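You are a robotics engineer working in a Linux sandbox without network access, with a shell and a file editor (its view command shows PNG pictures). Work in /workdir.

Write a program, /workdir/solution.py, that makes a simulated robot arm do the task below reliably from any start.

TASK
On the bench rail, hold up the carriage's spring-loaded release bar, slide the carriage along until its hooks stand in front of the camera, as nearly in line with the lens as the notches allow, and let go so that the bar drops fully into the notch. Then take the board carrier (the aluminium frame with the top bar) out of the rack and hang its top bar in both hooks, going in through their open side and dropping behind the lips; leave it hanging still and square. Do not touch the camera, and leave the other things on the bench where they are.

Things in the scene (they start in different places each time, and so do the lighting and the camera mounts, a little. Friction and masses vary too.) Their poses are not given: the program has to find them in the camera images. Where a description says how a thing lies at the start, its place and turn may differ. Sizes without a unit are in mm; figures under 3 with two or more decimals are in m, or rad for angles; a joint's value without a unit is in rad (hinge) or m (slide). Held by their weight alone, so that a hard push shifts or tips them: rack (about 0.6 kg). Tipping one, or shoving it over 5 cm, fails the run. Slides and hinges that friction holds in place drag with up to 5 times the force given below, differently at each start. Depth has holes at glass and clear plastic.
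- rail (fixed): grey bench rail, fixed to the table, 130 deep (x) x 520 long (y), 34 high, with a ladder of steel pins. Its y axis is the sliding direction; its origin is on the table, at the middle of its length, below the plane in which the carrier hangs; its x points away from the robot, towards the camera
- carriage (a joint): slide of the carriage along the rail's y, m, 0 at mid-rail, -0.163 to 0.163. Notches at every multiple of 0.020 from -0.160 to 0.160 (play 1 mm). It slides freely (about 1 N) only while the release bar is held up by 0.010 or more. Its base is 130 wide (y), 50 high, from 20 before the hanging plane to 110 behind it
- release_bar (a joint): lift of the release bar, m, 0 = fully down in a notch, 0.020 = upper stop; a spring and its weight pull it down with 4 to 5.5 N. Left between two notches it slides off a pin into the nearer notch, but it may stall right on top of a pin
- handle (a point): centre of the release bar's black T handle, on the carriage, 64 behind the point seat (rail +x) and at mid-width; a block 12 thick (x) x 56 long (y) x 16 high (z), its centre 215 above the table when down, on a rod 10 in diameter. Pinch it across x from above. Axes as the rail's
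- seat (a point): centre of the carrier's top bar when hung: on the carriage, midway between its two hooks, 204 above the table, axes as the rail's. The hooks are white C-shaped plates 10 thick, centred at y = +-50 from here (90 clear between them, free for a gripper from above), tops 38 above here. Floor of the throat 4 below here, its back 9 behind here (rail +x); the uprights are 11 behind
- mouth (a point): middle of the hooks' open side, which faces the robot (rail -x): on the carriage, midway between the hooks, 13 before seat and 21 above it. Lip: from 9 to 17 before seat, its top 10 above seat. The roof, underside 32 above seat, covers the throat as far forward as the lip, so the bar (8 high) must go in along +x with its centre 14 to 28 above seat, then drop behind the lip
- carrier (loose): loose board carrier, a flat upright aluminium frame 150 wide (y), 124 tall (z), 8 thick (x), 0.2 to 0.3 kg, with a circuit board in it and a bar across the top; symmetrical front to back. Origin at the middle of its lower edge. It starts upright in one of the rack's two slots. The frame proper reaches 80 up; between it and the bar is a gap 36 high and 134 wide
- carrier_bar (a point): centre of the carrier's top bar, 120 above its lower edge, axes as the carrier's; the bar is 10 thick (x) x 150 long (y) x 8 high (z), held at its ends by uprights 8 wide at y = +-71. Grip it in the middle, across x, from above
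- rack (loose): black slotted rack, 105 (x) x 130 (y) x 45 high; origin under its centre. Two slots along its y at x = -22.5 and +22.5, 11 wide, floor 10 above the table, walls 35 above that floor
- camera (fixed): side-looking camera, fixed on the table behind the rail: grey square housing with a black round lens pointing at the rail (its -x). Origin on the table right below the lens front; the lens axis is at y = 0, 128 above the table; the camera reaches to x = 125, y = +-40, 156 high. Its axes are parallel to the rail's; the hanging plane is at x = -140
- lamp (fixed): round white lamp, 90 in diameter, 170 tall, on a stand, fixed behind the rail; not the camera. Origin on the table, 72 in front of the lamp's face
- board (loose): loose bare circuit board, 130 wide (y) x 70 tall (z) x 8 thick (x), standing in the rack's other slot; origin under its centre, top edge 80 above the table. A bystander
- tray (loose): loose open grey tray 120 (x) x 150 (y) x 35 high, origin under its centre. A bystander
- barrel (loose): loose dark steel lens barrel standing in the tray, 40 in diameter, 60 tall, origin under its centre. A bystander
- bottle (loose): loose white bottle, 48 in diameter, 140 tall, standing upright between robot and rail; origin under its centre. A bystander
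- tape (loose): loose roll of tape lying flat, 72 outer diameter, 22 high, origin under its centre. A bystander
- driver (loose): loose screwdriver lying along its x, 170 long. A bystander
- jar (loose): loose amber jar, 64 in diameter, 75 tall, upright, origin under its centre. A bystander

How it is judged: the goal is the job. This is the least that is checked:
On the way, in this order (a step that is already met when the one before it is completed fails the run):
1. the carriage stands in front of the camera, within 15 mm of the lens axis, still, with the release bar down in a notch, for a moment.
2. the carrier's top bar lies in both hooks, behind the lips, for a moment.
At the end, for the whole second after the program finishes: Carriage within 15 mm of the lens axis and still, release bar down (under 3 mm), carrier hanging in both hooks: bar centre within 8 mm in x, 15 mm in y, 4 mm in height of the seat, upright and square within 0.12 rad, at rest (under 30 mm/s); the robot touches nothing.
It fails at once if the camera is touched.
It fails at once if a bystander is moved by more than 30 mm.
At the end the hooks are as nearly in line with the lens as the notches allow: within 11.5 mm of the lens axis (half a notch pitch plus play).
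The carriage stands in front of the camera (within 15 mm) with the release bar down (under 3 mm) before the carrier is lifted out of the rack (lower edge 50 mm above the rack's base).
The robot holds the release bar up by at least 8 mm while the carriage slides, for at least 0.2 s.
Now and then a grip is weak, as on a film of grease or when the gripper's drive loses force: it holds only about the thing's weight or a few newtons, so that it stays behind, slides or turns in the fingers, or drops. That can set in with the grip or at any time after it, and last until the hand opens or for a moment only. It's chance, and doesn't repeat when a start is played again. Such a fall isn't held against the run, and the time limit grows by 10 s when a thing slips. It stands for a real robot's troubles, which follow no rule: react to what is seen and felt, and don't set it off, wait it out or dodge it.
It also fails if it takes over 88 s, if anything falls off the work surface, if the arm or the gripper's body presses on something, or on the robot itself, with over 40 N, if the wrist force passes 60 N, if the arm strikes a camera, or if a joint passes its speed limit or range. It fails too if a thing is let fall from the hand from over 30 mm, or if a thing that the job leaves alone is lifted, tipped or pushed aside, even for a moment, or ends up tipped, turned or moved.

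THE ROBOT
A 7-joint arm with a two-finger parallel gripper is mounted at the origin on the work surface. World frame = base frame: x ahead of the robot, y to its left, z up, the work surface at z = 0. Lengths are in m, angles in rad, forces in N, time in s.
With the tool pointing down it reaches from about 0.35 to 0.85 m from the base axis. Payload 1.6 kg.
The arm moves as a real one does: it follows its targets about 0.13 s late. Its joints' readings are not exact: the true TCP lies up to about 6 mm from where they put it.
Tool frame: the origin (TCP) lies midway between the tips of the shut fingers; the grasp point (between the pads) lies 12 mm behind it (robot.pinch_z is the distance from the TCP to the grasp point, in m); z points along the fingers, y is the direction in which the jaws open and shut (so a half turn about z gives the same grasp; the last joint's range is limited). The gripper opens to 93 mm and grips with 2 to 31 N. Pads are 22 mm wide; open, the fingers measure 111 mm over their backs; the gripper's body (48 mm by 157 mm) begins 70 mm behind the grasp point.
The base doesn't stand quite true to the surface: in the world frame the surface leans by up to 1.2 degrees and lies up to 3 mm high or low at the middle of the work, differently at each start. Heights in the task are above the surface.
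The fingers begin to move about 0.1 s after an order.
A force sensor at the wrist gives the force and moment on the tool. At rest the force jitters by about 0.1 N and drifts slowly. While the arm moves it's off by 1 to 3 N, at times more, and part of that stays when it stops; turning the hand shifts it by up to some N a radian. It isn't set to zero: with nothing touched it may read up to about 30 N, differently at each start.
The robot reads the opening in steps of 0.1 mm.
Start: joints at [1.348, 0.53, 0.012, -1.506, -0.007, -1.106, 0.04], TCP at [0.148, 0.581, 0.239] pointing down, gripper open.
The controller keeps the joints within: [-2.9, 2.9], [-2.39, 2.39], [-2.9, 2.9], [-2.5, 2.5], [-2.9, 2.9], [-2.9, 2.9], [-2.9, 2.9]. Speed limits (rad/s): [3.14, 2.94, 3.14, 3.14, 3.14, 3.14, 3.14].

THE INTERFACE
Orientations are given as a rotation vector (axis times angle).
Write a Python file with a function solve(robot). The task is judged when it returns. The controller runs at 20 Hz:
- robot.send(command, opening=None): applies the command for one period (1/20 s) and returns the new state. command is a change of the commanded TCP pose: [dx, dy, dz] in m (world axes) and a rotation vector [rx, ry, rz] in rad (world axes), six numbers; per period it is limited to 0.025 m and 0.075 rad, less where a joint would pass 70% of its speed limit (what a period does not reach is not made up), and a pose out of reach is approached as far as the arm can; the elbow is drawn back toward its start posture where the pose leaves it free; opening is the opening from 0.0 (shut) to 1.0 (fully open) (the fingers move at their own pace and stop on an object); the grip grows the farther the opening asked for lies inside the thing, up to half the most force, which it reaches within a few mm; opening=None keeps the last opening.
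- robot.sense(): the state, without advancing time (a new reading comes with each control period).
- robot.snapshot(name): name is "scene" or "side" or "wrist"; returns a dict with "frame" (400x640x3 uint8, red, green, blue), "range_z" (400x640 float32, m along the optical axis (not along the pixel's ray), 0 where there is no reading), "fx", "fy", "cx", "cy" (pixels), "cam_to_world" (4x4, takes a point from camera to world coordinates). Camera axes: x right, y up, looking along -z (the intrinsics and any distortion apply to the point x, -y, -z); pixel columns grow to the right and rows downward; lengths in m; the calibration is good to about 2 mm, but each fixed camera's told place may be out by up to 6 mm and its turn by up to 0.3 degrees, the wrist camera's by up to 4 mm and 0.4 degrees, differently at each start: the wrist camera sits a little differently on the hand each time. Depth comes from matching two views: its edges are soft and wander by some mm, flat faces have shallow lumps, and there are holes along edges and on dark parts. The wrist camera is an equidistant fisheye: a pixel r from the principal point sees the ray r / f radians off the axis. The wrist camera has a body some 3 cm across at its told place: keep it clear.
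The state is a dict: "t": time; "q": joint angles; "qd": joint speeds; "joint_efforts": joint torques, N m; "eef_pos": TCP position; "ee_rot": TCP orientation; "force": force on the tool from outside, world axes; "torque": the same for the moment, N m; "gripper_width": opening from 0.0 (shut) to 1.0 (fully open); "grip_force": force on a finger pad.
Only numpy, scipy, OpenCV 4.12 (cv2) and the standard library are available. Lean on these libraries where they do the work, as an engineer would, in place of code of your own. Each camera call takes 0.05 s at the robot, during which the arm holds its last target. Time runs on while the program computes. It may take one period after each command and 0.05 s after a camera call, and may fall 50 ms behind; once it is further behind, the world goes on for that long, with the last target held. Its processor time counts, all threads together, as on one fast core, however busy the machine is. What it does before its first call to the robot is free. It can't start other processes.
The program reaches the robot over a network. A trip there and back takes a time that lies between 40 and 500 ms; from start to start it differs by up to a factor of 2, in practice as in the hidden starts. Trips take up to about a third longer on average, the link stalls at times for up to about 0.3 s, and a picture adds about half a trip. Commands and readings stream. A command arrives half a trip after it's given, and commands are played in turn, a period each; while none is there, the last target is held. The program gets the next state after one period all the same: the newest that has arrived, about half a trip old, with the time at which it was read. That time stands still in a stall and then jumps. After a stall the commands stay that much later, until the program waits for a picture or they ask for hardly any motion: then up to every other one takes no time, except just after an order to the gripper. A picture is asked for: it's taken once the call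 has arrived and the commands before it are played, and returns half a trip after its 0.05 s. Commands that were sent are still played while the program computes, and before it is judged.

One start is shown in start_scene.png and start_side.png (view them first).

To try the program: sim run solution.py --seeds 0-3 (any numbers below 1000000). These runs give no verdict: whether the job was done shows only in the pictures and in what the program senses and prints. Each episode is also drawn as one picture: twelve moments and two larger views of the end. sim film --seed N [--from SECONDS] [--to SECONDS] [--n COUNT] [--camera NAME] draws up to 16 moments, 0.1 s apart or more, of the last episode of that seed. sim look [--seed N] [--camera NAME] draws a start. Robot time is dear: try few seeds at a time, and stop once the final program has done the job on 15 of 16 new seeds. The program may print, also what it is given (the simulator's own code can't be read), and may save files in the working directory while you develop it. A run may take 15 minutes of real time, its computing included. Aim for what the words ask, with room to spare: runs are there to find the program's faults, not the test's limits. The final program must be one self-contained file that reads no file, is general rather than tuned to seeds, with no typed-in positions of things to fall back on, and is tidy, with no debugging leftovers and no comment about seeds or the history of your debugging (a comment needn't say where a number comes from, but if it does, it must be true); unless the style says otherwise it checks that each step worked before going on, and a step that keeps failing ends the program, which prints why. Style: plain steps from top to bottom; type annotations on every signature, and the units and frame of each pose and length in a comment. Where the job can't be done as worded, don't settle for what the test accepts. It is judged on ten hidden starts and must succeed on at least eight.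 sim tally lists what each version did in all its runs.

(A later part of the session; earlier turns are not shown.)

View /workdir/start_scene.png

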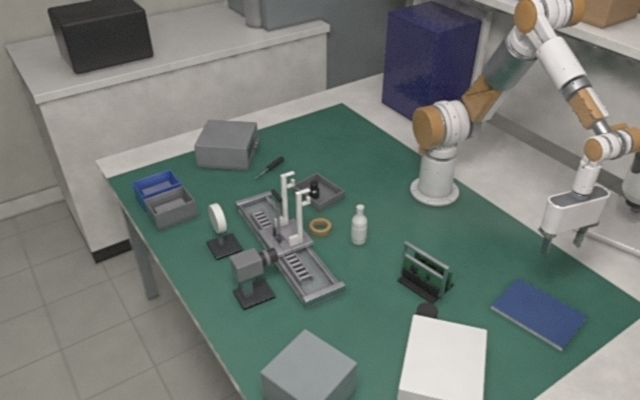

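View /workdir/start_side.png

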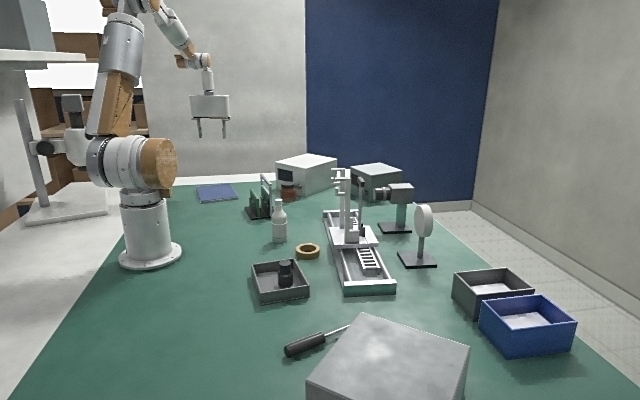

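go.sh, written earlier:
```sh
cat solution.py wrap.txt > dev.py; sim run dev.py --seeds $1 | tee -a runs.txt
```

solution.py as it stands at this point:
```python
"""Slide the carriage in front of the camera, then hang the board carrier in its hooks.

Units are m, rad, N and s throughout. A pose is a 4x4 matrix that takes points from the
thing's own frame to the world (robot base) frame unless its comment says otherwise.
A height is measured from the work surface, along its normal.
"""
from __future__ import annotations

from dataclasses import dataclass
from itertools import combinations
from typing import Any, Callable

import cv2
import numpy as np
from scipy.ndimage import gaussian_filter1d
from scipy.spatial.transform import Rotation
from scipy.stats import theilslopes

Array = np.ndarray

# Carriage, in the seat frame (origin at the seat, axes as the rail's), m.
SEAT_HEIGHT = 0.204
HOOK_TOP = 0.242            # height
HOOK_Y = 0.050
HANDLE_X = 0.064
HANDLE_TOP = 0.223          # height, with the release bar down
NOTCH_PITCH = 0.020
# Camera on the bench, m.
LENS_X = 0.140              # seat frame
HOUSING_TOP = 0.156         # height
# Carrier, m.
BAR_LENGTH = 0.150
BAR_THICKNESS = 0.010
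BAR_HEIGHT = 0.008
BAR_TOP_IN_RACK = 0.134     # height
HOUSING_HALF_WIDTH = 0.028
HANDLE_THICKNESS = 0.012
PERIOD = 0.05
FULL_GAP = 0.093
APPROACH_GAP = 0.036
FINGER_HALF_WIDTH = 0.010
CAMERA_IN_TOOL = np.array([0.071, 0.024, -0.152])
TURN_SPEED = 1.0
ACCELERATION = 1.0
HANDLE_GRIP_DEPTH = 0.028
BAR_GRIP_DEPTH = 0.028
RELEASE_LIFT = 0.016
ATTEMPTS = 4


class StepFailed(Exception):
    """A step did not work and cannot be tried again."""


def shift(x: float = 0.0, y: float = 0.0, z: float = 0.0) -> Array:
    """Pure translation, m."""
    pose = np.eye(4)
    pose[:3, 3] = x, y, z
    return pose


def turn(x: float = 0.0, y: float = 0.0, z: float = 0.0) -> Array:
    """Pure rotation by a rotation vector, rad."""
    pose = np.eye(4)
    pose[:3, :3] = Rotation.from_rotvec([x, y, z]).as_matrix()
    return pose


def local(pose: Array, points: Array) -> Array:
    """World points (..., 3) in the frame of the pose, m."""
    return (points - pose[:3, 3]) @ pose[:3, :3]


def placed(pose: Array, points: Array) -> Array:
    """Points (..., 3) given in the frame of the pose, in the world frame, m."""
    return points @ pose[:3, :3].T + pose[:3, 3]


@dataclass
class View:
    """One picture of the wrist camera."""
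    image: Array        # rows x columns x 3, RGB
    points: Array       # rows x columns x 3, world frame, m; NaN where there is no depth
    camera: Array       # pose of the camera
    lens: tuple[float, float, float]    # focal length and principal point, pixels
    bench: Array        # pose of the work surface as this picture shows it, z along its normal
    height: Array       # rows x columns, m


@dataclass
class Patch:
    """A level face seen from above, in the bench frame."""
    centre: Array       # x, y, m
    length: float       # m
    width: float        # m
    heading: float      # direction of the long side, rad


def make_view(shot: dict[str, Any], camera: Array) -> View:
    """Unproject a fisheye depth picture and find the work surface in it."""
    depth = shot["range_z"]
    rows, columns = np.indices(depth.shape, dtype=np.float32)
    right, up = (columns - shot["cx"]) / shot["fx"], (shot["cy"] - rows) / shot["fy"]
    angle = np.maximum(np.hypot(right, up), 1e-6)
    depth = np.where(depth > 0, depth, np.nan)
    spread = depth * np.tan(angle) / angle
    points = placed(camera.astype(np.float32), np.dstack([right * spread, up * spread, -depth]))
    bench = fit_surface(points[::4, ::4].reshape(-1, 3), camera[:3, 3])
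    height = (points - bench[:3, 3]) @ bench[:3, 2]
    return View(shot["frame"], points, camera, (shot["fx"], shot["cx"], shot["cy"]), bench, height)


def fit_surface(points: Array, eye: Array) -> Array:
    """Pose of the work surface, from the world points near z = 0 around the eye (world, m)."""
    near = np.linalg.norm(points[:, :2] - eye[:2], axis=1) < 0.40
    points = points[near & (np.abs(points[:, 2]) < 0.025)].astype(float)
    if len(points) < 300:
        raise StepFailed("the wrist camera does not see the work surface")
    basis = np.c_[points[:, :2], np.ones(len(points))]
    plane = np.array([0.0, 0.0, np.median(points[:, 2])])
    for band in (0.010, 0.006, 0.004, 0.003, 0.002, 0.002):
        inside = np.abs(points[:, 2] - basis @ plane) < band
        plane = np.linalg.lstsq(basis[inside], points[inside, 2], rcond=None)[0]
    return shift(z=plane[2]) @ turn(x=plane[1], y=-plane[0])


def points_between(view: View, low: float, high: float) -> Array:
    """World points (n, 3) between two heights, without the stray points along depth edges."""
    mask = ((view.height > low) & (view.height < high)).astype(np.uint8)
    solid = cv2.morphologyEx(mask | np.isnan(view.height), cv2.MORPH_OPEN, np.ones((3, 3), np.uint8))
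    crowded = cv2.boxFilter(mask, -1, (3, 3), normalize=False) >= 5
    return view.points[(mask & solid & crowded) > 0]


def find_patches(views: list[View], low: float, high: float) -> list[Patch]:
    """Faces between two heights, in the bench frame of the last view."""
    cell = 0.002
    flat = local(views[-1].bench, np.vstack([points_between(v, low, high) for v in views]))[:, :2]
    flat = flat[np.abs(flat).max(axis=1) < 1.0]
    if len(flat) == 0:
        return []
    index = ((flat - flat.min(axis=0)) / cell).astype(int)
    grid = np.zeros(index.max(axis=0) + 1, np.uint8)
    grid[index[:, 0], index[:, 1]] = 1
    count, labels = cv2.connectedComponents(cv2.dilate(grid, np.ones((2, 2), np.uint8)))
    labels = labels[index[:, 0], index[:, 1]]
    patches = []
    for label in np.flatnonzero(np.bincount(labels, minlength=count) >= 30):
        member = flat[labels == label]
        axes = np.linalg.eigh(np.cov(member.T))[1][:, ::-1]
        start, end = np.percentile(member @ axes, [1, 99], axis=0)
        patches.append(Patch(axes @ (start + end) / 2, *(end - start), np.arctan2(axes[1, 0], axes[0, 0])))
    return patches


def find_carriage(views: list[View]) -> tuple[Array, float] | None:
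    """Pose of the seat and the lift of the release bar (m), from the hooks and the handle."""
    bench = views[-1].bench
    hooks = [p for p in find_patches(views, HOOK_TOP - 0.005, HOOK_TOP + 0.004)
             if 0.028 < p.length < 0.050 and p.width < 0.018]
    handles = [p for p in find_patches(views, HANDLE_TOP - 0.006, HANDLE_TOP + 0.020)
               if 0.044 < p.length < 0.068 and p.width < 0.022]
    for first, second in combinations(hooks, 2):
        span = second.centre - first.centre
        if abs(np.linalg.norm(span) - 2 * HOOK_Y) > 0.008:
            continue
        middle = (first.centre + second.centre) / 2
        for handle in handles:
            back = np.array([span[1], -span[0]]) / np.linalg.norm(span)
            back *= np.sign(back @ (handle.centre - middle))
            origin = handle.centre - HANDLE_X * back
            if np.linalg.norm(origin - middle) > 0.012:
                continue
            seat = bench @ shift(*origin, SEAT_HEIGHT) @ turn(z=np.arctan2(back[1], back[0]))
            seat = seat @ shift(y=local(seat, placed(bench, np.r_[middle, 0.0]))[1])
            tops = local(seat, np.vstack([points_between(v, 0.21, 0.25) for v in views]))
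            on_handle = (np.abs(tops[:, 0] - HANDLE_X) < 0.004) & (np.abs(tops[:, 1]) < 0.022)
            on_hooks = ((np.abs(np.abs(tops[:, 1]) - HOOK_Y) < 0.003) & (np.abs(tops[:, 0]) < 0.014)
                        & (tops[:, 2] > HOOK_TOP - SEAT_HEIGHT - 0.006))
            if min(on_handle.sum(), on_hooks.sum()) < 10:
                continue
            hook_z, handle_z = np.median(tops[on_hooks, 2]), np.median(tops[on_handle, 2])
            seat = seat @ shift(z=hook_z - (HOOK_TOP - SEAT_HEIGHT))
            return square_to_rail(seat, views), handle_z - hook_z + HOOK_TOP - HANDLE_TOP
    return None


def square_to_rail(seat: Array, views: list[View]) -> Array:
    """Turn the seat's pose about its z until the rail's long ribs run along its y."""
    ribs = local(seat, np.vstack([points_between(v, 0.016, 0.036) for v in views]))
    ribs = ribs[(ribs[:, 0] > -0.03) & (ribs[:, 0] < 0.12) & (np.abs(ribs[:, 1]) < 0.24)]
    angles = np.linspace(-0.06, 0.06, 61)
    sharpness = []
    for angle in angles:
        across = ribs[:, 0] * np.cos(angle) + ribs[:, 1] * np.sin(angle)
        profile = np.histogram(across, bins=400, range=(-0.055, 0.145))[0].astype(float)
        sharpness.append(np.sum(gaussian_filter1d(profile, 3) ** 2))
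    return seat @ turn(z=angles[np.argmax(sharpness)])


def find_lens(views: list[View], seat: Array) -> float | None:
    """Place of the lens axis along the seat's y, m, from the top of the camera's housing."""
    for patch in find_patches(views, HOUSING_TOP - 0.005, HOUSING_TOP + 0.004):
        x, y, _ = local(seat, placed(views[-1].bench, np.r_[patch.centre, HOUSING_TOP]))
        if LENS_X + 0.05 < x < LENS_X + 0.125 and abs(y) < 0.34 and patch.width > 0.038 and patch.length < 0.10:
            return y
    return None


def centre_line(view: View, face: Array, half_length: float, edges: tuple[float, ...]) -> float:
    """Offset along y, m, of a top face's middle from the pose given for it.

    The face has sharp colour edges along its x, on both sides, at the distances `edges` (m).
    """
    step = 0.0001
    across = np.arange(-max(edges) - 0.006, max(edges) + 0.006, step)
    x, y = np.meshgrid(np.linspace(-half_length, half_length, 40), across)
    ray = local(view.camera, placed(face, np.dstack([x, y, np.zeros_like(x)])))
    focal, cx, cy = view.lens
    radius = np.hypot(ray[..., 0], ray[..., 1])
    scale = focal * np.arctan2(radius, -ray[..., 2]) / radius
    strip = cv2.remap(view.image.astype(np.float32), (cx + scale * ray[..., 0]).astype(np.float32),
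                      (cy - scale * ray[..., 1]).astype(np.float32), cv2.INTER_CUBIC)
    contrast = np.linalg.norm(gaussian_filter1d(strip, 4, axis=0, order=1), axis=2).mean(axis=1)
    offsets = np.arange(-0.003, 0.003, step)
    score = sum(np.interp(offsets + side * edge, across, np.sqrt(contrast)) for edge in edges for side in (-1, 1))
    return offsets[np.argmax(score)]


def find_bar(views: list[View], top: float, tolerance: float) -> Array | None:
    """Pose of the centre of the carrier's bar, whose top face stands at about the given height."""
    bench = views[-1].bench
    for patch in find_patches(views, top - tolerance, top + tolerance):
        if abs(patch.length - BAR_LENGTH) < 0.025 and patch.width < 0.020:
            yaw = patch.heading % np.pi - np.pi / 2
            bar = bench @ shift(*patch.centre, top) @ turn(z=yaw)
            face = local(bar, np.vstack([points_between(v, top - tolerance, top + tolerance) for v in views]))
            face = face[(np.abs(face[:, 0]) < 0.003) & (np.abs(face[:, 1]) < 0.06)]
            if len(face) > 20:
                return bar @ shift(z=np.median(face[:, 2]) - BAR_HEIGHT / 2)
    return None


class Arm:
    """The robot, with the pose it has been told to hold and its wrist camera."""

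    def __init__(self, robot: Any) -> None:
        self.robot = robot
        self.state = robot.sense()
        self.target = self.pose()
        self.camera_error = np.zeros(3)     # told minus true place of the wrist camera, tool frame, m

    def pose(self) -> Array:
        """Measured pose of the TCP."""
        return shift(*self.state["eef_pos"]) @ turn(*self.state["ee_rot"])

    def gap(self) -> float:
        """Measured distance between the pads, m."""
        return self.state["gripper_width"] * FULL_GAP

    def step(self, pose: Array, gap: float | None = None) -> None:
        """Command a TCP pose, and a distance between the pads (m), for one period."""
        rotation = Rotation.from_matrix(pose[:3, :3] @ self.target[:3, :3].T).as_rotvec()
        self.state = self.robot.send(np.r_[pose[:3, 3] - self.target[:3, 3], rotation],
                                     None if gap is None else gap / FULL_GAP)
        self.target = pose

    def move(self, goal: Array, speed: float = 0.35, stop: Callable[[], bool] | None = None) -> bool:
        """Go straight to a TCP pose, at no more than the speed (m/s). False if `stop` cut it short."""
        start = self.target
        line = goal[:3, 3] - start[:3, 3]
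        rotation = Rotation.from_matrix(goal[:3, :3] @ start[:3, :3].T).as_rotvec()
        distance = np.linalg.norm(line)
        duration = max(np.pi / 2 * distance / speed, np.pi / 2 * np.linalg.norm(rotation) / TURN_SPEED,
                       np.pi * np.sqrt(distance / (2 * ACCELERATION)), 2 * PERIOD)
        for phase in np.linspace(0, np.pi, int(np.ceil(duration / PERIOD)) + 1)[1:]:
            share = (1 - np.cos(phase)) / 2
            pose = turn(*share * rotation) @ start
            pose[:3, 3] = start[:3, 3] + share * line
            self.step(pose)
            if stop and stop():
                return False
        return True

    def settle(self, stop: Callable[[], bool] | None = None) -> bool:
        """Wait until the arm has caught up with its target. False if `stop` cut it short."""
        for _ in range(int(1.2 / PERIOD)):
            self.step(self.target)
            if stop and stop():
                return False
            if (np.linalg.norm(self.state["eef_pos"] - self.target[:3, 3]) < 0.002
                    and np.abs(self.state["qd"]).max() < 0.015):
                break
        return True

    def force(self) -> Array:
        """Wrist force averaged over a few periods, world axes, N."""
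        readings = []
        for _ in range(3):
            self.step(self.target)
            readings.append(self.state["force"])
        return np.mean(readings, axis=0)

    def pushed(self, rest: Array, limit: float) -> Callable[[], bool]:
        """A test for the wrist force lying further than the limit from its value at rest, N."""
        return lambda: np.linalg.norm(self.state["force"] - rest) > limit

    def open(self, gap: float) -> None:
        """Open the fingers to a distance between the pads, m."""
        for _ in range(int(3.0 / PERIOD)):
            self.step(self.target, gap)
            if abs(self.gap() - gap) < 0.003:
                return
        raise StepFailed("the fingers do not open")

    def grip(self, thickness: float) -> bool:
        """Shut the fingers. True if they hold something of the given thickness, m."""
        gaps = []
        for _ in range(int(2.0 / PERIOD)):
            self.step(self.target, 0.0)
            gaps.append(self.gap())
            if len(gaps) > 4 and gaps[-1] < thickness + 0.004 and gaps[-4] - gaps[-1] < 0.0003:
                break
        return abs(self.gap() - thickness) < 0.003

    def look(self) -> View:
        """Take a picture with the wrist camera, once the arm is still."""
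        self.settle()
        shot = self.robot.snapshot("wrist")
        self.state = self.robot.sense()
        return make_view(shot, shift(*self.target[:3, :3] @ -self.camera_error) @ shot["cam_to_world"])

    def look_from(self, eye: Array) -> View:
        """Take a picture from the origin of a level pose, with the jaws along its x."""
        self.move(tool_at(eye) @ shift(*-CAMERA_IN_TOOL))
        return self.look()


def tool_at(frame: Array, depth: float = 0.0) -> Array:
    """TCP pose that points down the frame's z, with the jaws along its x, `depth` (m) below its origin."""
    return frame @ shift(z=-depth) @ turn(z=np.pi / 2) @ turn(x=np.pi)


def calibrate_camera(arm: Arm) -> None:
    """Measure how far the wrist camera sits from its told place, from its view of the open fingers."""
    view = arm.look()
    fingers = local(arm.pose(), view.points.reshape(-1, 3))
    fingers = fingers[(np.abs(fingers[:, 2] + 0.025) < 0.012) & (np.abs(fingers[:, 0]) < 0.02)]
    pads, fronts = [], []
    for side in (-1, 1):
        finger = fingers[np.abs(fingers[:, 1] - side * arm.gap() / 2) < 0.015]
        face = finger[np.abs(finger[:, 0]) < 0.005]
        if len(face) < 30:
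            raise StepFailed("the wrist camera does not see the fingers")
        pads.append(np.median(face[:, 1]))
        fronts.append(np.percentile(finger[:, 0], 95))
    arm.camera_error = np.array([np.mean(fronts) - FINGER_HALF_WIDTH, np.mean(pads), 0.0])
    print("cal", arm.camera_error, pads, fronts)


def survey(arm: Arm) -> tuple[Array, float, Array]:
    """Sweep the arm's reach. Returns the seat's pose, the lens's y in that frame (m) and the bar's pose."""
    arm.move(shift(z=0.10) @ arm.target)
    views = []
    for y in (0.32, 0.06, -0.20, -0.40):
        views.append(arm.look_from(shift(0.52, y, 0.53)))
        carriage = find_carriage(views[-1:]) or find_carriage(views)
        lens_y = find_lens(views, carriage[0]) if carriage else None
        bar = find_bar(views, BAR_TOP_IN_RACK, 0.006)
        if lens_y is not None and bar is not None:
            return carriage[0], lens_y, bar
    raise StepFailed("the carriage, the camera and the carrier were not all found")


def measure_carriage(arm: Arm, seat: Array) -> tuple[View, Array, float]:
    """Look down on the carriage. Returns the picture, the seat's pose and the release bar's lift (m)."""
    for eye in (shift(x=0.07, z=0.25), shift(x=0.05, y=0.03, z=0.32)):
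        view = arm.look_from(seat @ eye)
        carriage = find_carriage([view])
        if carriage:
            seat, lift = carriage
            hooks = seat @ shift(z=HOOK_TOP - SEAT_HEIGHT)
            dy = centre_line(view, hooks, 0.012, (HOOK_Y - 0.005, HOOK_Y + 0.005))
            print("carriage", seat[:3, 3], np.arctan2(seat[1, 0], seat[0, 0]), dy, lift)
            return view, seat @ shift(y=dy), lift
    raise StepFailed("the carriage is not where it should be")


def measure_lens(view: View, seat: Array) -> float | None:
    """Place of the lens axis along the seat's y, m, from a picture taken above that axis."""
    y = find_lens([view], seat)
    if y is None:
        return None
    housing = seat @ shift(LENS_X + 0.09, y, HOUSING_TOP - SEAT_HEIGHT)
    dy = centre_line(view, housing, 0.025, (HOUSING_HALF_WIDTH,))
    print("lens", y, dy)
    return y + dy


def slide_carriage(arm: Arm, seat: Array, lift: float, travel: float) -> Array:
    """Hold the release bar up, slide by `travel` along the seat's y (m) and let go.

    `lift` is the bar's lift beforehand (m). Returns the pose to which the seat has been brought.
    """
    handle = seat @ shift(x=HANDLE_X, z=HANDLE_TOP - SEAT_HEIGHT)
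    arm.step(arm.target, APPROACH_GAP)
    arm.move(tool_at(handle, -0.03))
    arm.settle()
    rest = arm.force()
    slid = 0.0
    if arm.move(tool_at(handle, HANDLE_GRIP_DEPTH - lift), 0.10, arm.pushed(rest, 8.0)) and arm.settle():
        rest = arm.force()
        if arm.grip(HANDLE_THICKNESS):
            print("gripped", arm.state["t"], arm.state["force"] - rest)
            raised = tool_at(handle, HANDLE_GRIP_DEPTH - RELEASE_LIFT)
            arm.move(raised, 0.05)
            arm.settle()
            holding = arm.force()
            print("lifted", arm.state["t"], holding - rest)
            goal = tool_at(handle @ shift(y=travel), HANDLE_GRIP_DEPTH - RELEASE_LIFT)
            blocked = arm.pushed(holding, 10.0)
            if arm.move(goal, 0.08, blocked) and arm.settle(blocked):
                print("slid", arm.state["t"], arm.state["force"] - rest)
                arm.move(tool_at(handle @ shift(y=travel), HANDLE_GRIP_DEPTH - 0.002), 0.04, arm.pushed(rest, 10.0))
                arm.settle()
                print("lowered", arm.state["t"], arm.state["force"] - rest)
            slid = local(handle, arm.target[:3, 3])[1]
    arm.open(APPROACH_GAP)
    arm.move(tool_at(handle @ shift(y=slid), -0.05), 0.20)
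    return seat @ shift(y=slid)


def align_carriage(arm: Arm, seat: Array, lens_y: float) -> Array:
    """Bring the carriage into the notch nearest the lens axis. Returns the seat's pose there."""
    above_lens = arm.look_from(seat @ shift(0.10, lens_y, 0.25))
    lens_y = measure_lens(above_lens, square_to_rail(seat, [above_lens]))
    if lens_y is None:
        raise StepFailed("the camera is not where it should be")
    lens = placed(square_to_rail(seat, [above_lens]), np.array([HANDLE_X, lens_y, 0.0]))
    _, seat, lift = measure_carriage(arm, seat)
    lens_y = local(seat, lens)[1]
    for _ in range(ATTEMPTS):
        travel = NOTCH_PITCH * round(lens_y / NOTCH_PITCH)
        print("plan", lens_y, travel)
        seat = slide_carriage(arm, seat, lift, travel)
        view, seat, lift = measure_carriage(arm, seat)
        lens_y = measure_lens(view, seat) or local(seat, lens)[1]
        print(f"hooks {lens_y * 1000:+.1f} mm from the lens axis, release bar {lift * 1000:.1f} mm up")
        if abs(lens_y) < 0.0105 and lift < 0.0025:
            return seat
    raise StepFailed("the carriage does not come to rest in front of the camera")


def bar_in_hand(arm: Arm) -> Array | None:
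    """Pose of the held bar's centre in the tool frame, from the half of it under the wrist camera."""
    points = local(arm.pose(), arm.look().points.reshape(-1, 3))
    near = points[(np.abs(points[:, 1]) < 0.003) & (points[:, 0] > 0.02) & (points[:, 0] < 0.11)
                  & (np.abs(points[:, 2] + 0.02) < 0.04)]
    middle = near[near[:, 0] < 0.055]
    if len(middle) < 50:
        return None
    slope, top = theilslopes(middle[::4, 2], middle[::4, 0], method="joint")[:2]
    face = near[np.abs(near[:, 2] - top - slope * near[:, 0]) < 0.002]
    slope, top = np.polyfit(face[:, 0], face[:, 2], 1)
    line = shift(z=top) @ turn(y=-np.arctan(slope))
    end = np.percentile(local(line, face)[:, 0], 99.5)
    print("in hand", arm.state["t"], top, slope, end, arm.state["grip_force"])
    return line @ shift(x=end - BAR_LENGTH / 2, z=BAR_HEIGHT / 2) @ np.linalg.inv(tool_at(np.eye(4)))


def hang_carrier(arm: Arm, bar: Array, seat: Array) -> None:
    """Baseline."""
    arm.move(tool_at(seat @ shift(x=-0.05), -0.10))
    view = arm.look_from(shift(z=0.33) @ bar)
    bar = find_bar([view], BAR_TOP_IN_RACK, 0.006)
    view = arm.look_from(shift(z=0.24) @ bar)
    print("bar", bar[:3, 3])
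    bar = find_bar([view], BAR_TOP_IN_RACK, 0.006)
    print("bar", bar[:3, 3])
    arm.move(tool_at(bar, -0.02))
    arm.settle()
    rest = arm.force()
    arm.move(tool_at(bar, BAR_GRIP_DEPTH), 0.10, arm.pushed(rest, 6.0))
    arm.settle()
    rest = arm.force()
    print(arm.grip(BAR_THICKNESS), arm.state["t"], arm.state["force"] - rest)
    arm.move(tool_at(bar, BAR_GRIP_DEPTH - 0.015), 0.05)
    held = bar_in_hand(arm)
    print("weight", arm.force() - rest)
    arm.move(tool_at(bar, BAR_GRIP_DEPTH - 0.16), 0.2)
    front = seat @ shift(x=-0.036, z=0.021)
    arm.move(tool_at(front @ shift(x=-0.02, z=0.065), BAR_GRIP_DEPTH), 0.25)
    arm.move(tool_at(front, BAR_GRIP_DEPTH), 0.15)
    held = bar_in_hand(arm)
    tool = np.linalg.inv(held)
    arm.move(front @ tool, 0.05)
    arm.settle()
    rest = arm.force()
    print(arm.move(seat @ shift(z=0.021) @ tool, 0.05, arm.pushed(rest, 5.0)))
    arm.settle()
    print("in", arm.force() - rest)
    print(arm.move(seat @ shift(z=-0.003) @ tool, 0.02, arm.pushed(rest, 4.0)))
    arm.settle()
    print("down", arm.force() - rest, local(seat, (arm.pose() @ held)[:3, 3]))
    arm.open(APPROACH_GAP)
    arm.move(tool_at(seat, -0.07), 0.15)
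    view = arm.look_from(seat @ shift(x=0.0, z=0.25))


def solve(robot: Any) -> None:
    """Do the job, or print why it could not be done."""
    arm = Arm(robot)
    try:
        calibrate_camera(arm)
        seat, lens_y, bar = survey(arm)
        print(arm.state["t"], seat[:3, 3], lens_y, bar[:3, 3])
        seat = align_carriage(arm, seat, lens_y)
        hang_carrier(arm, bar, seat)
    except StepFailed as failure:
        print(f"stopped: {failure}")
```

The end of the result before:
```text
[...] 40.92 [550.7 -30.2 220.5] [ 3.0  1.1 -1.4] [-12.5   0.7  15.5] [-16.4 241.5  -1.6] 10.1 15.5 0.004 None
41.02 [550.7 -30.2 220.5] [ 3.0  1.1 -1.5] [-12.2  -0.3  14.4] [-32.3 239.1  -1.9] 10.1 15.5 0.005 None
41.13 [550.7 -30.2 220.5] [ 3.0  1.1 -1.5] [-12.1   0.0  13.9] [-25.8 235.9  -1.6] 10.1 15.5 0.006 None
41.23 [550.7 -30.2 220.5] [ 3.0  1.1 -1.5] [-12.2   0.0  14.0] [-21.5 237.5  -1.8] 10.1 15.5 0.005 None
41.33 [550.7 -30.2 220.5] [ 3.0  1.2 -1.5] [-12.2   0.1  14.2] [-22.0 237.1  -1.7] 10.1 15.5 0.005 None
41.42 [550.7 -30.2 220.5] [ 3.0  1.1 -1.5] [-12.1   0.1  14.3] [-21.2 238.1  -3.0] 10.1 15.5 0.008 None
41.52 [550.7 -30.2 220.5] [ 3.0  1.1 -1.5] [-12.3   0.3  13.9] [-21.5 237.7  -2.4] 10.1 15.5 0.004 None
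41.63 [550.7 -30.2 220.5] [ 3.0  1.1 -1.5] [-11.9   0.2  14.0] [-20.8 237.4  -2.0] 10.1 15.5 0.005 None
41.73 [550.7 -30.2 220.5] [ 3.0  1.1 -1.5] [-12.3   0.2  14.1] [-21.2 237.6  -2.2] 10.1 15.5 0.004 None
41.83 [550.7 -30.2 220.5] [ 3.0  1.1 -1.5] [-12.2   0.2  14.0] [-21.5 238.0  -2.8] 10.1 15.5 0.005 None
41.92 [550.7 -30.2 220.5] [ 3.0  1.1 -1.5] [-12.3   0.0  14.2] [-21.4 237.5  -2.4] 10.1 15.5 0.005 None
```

```bash
cd /workdir; python3 - <<'E'
s=open('solution.py').read()
a=s.index("def align_carriage"); b=s.index("def solve(")
new='''def align_carriage(arm: Arm, seat: Array, lens_y: float) -> Array:
    """Bring the carriage into the notch nearest the lens axis. Returns the seat's pose there."""
    view = arm.look_from(seat @ shift(0.10, lens_y, 0.25))
    seat = square_to_rail(seat, [view])
    lens_y = measure_lens(view, seat)
    if lens_y is None:
        raise StepFailed("the camera is not where it should be")
    on_axis = placed(seat, np.array([HANDLE_X, lens_y, 0.0]))     # world point above the lens axis
    _, seat, lift = measure_carriage(arm, seat)
    lens_y = local(seat, on_axis)[1]
    remainder = 0.0     # from the nearest notch to the lens axis, along the seat's y
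    for _ in range(ATTEMPTS):
        if lift < BAR_DOWN:
            remainder = lens_y - NOTCH_PITCH * round(lens_y / NOTCH_PITCH)
        print("plan", lens_y, remainder)
        seat = slide_carriage(arm, seat, lift, lens_y - remainder + np.clip(remainder, -PLAY_USED, PLAY_USED))
        view, seat, lift = measure_carriage(arm, seat)
        lens_y = local(seat, on_axis)[1]
        if abs(lens_y) < 2 * NOTCH_PITCH:
            lens_y = measure_lens(view, seat) or lens_y
        print(f"hooks {abs(lens_y) * 1000:.1f} mm from the lens axis, release bar {lift * 1000:.1f} mm up")
        if abs(lens_y) < NOTCH_PITCH / 2 + 0.0003 and lift < BAR_DOWN:
            q = local(seat, points_between(view, 0.09, 0.15)); q = q[(q[:, 0] < -0.03) & (q[:, 0] > -0.25) & (abs(q[:, 1]) < 0.1)]
            print("bottle", np.percentile(q[:, 0], 99) if len(q) > 50 else None)
            return seat
    raise StepFailed("the carriage does not come to rest in front of the camera")


def bar_in_hand(arm: Arm) -> Array | None:
    """Pose of the held bar's centre in the tool frame, from the half of it under the wrist camera."""
    view = arm.look()
    points = local(arm.pose(), view.points.reshape(-1, 3))
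    points = points[(np.abs(points[:, 1]) < 0.003) & (points[:, 0] > 0.016) & (points[:, 0] < 0.12)]
    votes, slope, top = 0, 0.0, 0.0
    for candidate in np.linspace(-0.6, 0.6, 61):
        counts, edges = np.histogram(points[:, 2] - candidate * points[:, 0], bins=50, range=(-0.05, 0.0))
        pairs = counts[:-1] + counts[1:]
        if pairs.max() > votes:
            votes, slope, top = pairs.max(), candidate, edges[np.argmax(pairs) + 1]
    if votes < 300 or abs(arm.gap() - BAR_THICKNESS) > 0.003:
        return None
    face = points[np.abs(points[:, 2] - top - slope * points[:, 0]) < 0.0015]
    slope, top = np.polyfit(face[:, 0], face[:, 2], 1)
    line = shift(z=top) @ turn(y=-np.arctan(slope))
    end = np.percentile(local(line, face)[:, 0], 99.5) + 0.001      # depth rounds the corner off
    print("in hand", arm.state["t"], votes, np.array([top, slope, end, arm.state["grip_force"]]))
    return line @ shift(x=end - BAR_LENGTH / 2, z=BAR_HEIGHT / 2) @ np.linalg.inv(tool_at(np.eye(4)))


def pick_carrier(arm: Arm, bar: Array) -> Array:
    """Grip the carrier by its bar and raise it a little in its slot. Returns the bar's pose at rest."""
    for _ in range(ATTEMPTS):
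        bar = find_bar([arm.look_from(bar @ shift(z=0.32))], BAR_TOP_IN_RACK, 0.006)
        if bar is None:
            raise StepFailed("the carrier does not stand in the rack")
        arm.move(tool_at(bar, -0.02))
        arm.settle()
        rest = arm.force()
        touched = arm.pushed(rest, 5.0)
        if arm.move(tool_at(bar, BAR_GRIP_DEPTH), 0.10, touched) and arm.settle(touched) and arm.grip(BAR_THICKNESS):
            arm.move(tool_at(bar, BAR_GRIP_DEPTH - 0.015), 0.08)
            held = bar_in_hand(arm)
            if (held is not None and abs(held[2, 3] + BAR_GRIP_DEPTH) < 0.006 and abs(held[2, 1]) < 0.05
                    and arm.state["grip_force"] > FIRM_GRIP):
                return bar
            print("the carrier slips: setting it down")
            arm.move(tool_at(bar, BAR_GRIP_DEPTH), 0.05, arm.pushed(rest, 5.0))
            arm.settle()
        arm.open(APPROACH_GAP)
        arm.move(tool_at(bar, -0.04), 0.20)
    raise StepFailed("the carrier cannot be gripped firmly")


def carry_to_hooks(arm: Arm, bar: Array, seat: Array) -> None:
    """Take the held carrier out of the rack, over the things on the bench, to the front of the hooks."""
    arm.move(tool_at(bar @ shift(z=CARRY_HEIGHT - BAR_TOP_IN_RACK), BAR_GRIP_DEPTH), 0.25)
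    arm.move(tool_at(seat @ shift(x=STANDOFF - 0.02, z=CARRY_HEIGHT - SEAT_HEIGHT), BAR_GRIP_DEPTH), 0.30)
    arm.move(tool_at(seat @ shift(x=STANDOFF, z=MOUTH_Z), BAR_GRIP_DEPTH), 0.15)


def hook_in(arm: Arm, seat: Array) -> None:
    """Pass the held bar through the hooks' mouths and lower it behind the lips."""
    for _ in range(ATTEMPTS):
        held = bar_in_hand(arm)
        if held is None:
            raise StepFailed("the carrier has dropped from the hand")
        tool = np.linalg.inv(held)      # pose of the TCP in the bar's frame
        arm.move(seat @ shift(x=STANDOFF, z=MOUTH_Z) @ tool, 0.08)
        rest = arm.state["force"]
        blocked = arm.pushed(rest, 5.0)
        if arm.move(seat @ shift(z=MOUTH_Z) @ tool, 0.05, blocked) and arm.settle(blocked):
            print("in", arm.state["t"], arm.state["force"] - rest)
            arm.move(seat @ shift(z=-0.001) @ tool, 0.03, arm.pushed(rest, 5.0))
            held = bar_in_hand(arm)
            if held is None:
                return
            x, _, z = local(seat, (arm.pose() @ held)[:3, 3])
            print("down", arm.state["t"], arm.state["force"] - rest, x, z)
            if abs(x) < 0.006 and z < 0.005:
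                return
            tool = np.linalg.inv(held)
            arm.move(seat @ shift(z=MOUTH_Z) @ tool, 0.05)
        arm.move(seat @ shift(x=STANDOFF, z=MOUTH_Z) @ tool, 0.05)
    raise StepFailed("the bar does not go into the hooks")


def bar_in_hooks(view: View, seat: Array) -> bool:
    """Whether the bar lies on the floor of both throats."""
    points = local(seat, points_between(view, SEAT_HEIGHT - 0.002, SEAT_HEIGHT + 0.025))
    points = points[np.abs(points[:, 0]) < 0.03]
    for side in (-1, 1):
        part = points[np.abs(points[:, 1] - side * 0.025) < 0.01]
        if len(part) < 30:
            return False
        x, _, z = np.median(part, axis=0)
        print("hung", x, z - BAR_HEIGHT / 2)
        if abs(x) > 0.007 or abs(z - BAR_HEIGHT / 2) > 0.0035:
            return False
    return True


'''
s=s[:a]+new+s[b:]
s=s.replace("""        hang_carrier(arm, bar, seat)
""","""        bar = pick_carrier(arm, bar)
        carry_to_hooks(arm, bar, seat)
        hook_in(arm, seat)
        arm.open(APPROACH_GAP)
        arm.move(tool_at(seat, -0.07), 0.15)
        print("done", bar_in_hooks(arm.look_from(seat @ shift(z=0.25)), seat))
""").replace("from scipy.stats import theilslopes\n","").replace("ATTEMPTS = 4\n","""ATTEMPTS = 4
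BAR_DOWN = 0.0025
PLAY_USED = 0.0008
FIRM_GRIP = 10.0
CARRY_HEIGHT = 0.290
STANDOFF = -0.034
MOUTH_Z = 0.021
""").replace(".max() < 0.015)",".max() < 0.025)").replace("BAR_GRIP_DEPTH = 0.028","BAR_GRIP_DEPTH = 0.030")
s=s.replace('print("cal", arm.camera_error, pads, fronts)','print("cal", arm.camera_error)')
open('solution.py','w').write(s)
E
sh go.sh 1-4
```

```text
seed 1: ran (40.9 s, 0.05 s of it while the program computed)
  peaks (forces smoothed over 0.04 s; joint_speed as a share of its limit): {'wrist_N': 7.37, 'joint_speed': 0.27}
  printed:
    cal [ 0.     -0.0027  0.    ]
    9.7917 [0.545  0.0695 0.2042] -0.11007903234850418 [ 0.445  -0.2808  0.1318]
    lens -0.10807547947769391 -5.204170427930421e-18
    carriage [0.5461 0.0688 0.2045] 0.11217199693984414 0.0002999999999999943 -8.542996469942943e-05
    plan -0.1076147916571579 -0.007614791657157893
    gripped 16.15 [0.8044 0.3373 1.4342]
    lifted 17.125 [ 3.1445  0.2384 -4.8709]
    slid 19.35 [ 4.2301  3.3158 -5.1145]
    lowered 20.15 [ 3.7184  3.0502 -1.9618]
    carriage [ 0.5578 -0.0316  0.2043] 0.11245281914965014 0.00019999999999999445 -4.05755840479638e-06
    lens -0.006858548775382942 0.00019999999999999445
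    hooks 6.7 mm from the lens axis, release bar -0.0 mm up
    bottle -0.0858491396111029
    in hand 29.5583 1926 [-0.0334  0.0006  0.0745 15.4986]
    in hand 33.7333 2123 [-0.0332  0.0009  0.0748 15.4986]
    in 35.1833 [ 0.1477 -0.3883  0.0572]
    in hand 36.8167 1515 [-0.0332  0.0024  0.0748 15.4985]
    down 36.8167 [-0.0979 -0.0914  2.3161] 0.00018310243248540207 -0.0003964732489524644
    hung 0.0001365727667694646 -6.82419714445534e-05
    hung 0.000192158188671222 -0.0002486415648912882
    done True
    LOG data/r_1799215689_6112.pkl maxF 8.613753149216945
seed 2: ran (43.39 s, 0.06 s of it while the program computed)
  peaks (forces smoothed over 0.04 s; joint_speed as a share of its limit): {'wrist_N': 7.29, 'joint_speed': 0.27}
  printed:
    cal [-0.0009  0.0007  0.    ]
    7.3917 [ 0.4916 -0.0684  0.2026] -0.07462853298012126 [0.3809 0.2271 0.133 ]
    lens -0.07785829692487553 -5.204170427930421e-18
    carriage [ 0.4932 -0.0701  0.2033] -0.09832693735865863 0.00019999999999999445 -0.00015774347191840898
    plan -0.07654890080674438 0.003451099193255619
    gripped 14.75 [-2.4673 -0.6285  2.35  ]
    lifted 15.7417 [-3.5854  0.6533 -4.8046]
    slid 17.7 [-3.874   1.2112 -5.1942]
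    lowered 18.5583 [-5.2439  0.5527 -4.3137]
    carriage [ 0.4864 -0.1493  0.202 ] -0.09699654681604512 9.999999999999462e-05 -2.3666062945737476e-06
    lens 0.0022702296117073947 0.0004999999999999939
    hooks 2.8 mm from the lens axis, release bar -0.0 mm up
    bottle None
    in hand 30.25 1896 [-0.0326  0.0009  0.0752 15.4985]
    in hand 35.55 1973 [-0.0327  0.0003  0.0748 15.4985]
    in 37.0583 [0.0856 0.3174 0.1124]
    in hand 39.0417 1476 [-0.0327 -0.0002  0.0752 15.4984]
    down 39.0417 [-1.4361  0.8669  7.6343] 0.0005019082070536288 -0.0005128973855911354
    hung 0.0015537053615445474 0.00028596741527997516
    hung 0.0007621223993304019 0.00023284822194927137
    done True
    LOG data/r_1799215689_6115.pkl maxF 7.477793408064839
seed 3: ran (42.83 s)
  peaks (forces smoothed over 0.04 s; joint_speed as a share of its limit): {'wrist_N': 7.78, 'joint_speed': 0.27}
  printed:
    cal [0.002  0.0004 0.    ]
    7.2417 [ 0.5056 -0.0132  0.2044] -0.10482035377934278 [0.344  0.248  0.1299]
    lens -0.10744978938044926 -0.00010000000000000503
    carriage [ 0.5064 -0.0137  0.2047] 0.022259465377098914 -5.204170427930421e-18 0.00025466177395488954
    plan -0.10688043029818844 -0.006880430298188439
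    gripped 14.6583 [ 0.06    0.1307 -0.2169]
    lifted 15.7917 [ 3.9869 -1.0367 -4.8944]
    slid 18.1083 [ 5.1052  2.5341 -4.946 ]
    lowered 18.95 [ 4.1735  2.3397 -1.9712]
    carriage [ 0.509  -0.1152  0.2041] 0.02097375620304078 0.0002999999999999943 0.00016672566617736972
    lens -0.005488828527388874 -5.204170427930421e-18
    hooks 5.5 mm from the lens axis, release bar 0.2 mm up
    bottle -0.09796824416916382
    in hand 30.1083 2055 [-0.0323  0.0008  0.0739 15.4995]
    in hand 35.25 2017 [-0.0323  0.0014  0.0738 15.4995]
    in 36.7583 [-0.1542 -0.1565  0.1742]
    in hand 38.5417 1337 [-0.0325  0.0025  0.0739 15.4993]
    down 38.5417 [-0.1347 -0.2016  0.3107] 0.00013342751741681342 -0.00036469798849642483
    hung -0.0002653444766139912 -0.000102835536217379
    hung -0.00031604543918434366 -0.000189646545294523
    done True
    LOG data/r_1799215689_6116.pkl maxF 8.121233322428587
seed 4: ran (41.79 s)
  peaks (forces smoothed over 0.04 s; joint_speed as a share of its limit): {'wrist_N': 7.34, 'joint_speed': 0.28}
  printed:
    cal [0.0022 0.0002 0.    ]
    7.45 [ 0.538  -0.0229  0.2037] 0.13918711490591093 [0.346  0.3264 0.1314]
    lens 0.13841922270365975 -0.003
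    carriage [ 0.5386 -0.0233  0.2041] -0.09399228019215525 -0.0003000000000000047 0.0001863036212959579
    plan 0.1360971891315952 -0.003902810868404827
    gripped 14.825 [ 0.7678  0.4739 -1.0625]
    lifted 15.8417 [ 4.4323  1.4857 -5.012 ]
    slid 18.8 [ 2.6044 -2.2625 -5.1979]
    lowered 19.675 [ 1.0349 -0.7411 -4.2945]
    carriage [0.5512 0.1151 0.2035] -0.0929786080781357 -5.204170427930421e-18 0.00014752294548034395
    lens -0.0011011742719743702 -0.00010000000000000503
    hooks 1.2 mm from the lens axis, release bar 0.1 mm up
    bottle None
    in hand 30.0583 2155 [-0.0332  0.0005  0.0746 15.4971]
    in hand 33.7917 2138 [-0.0332  0.0004  0.0748 15.497 ]
    in 35.4667 [-0.2753 -0.3625 -0.0771]
    in hand 37.2667 1574 [-0.033   0.0012  0.0747 15.4969]
    down 37.2667 [-0.9425  0.0653  3.908 ] 0.0002722014724924182 -0.00046158783676015423
    hung 0.00014442915414416717 -0.00021847378671288002
    hung 0.00011662804467275072 -0.0004382622631962977
    done True
    LOG data/r_1799215690_6117.pkl maxF 8.185626630593468
seed 1 drawn, picture: /workdir/pics/film_8_1.png
seed 2 drawn, picture: /workdir/pics/film_8_2.png
seed 3 drawn, picture: /workdir/pics/film_8_3.png
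seed 4 drawn, picture: /workdir/pics/film_8_4.png
4 run
```

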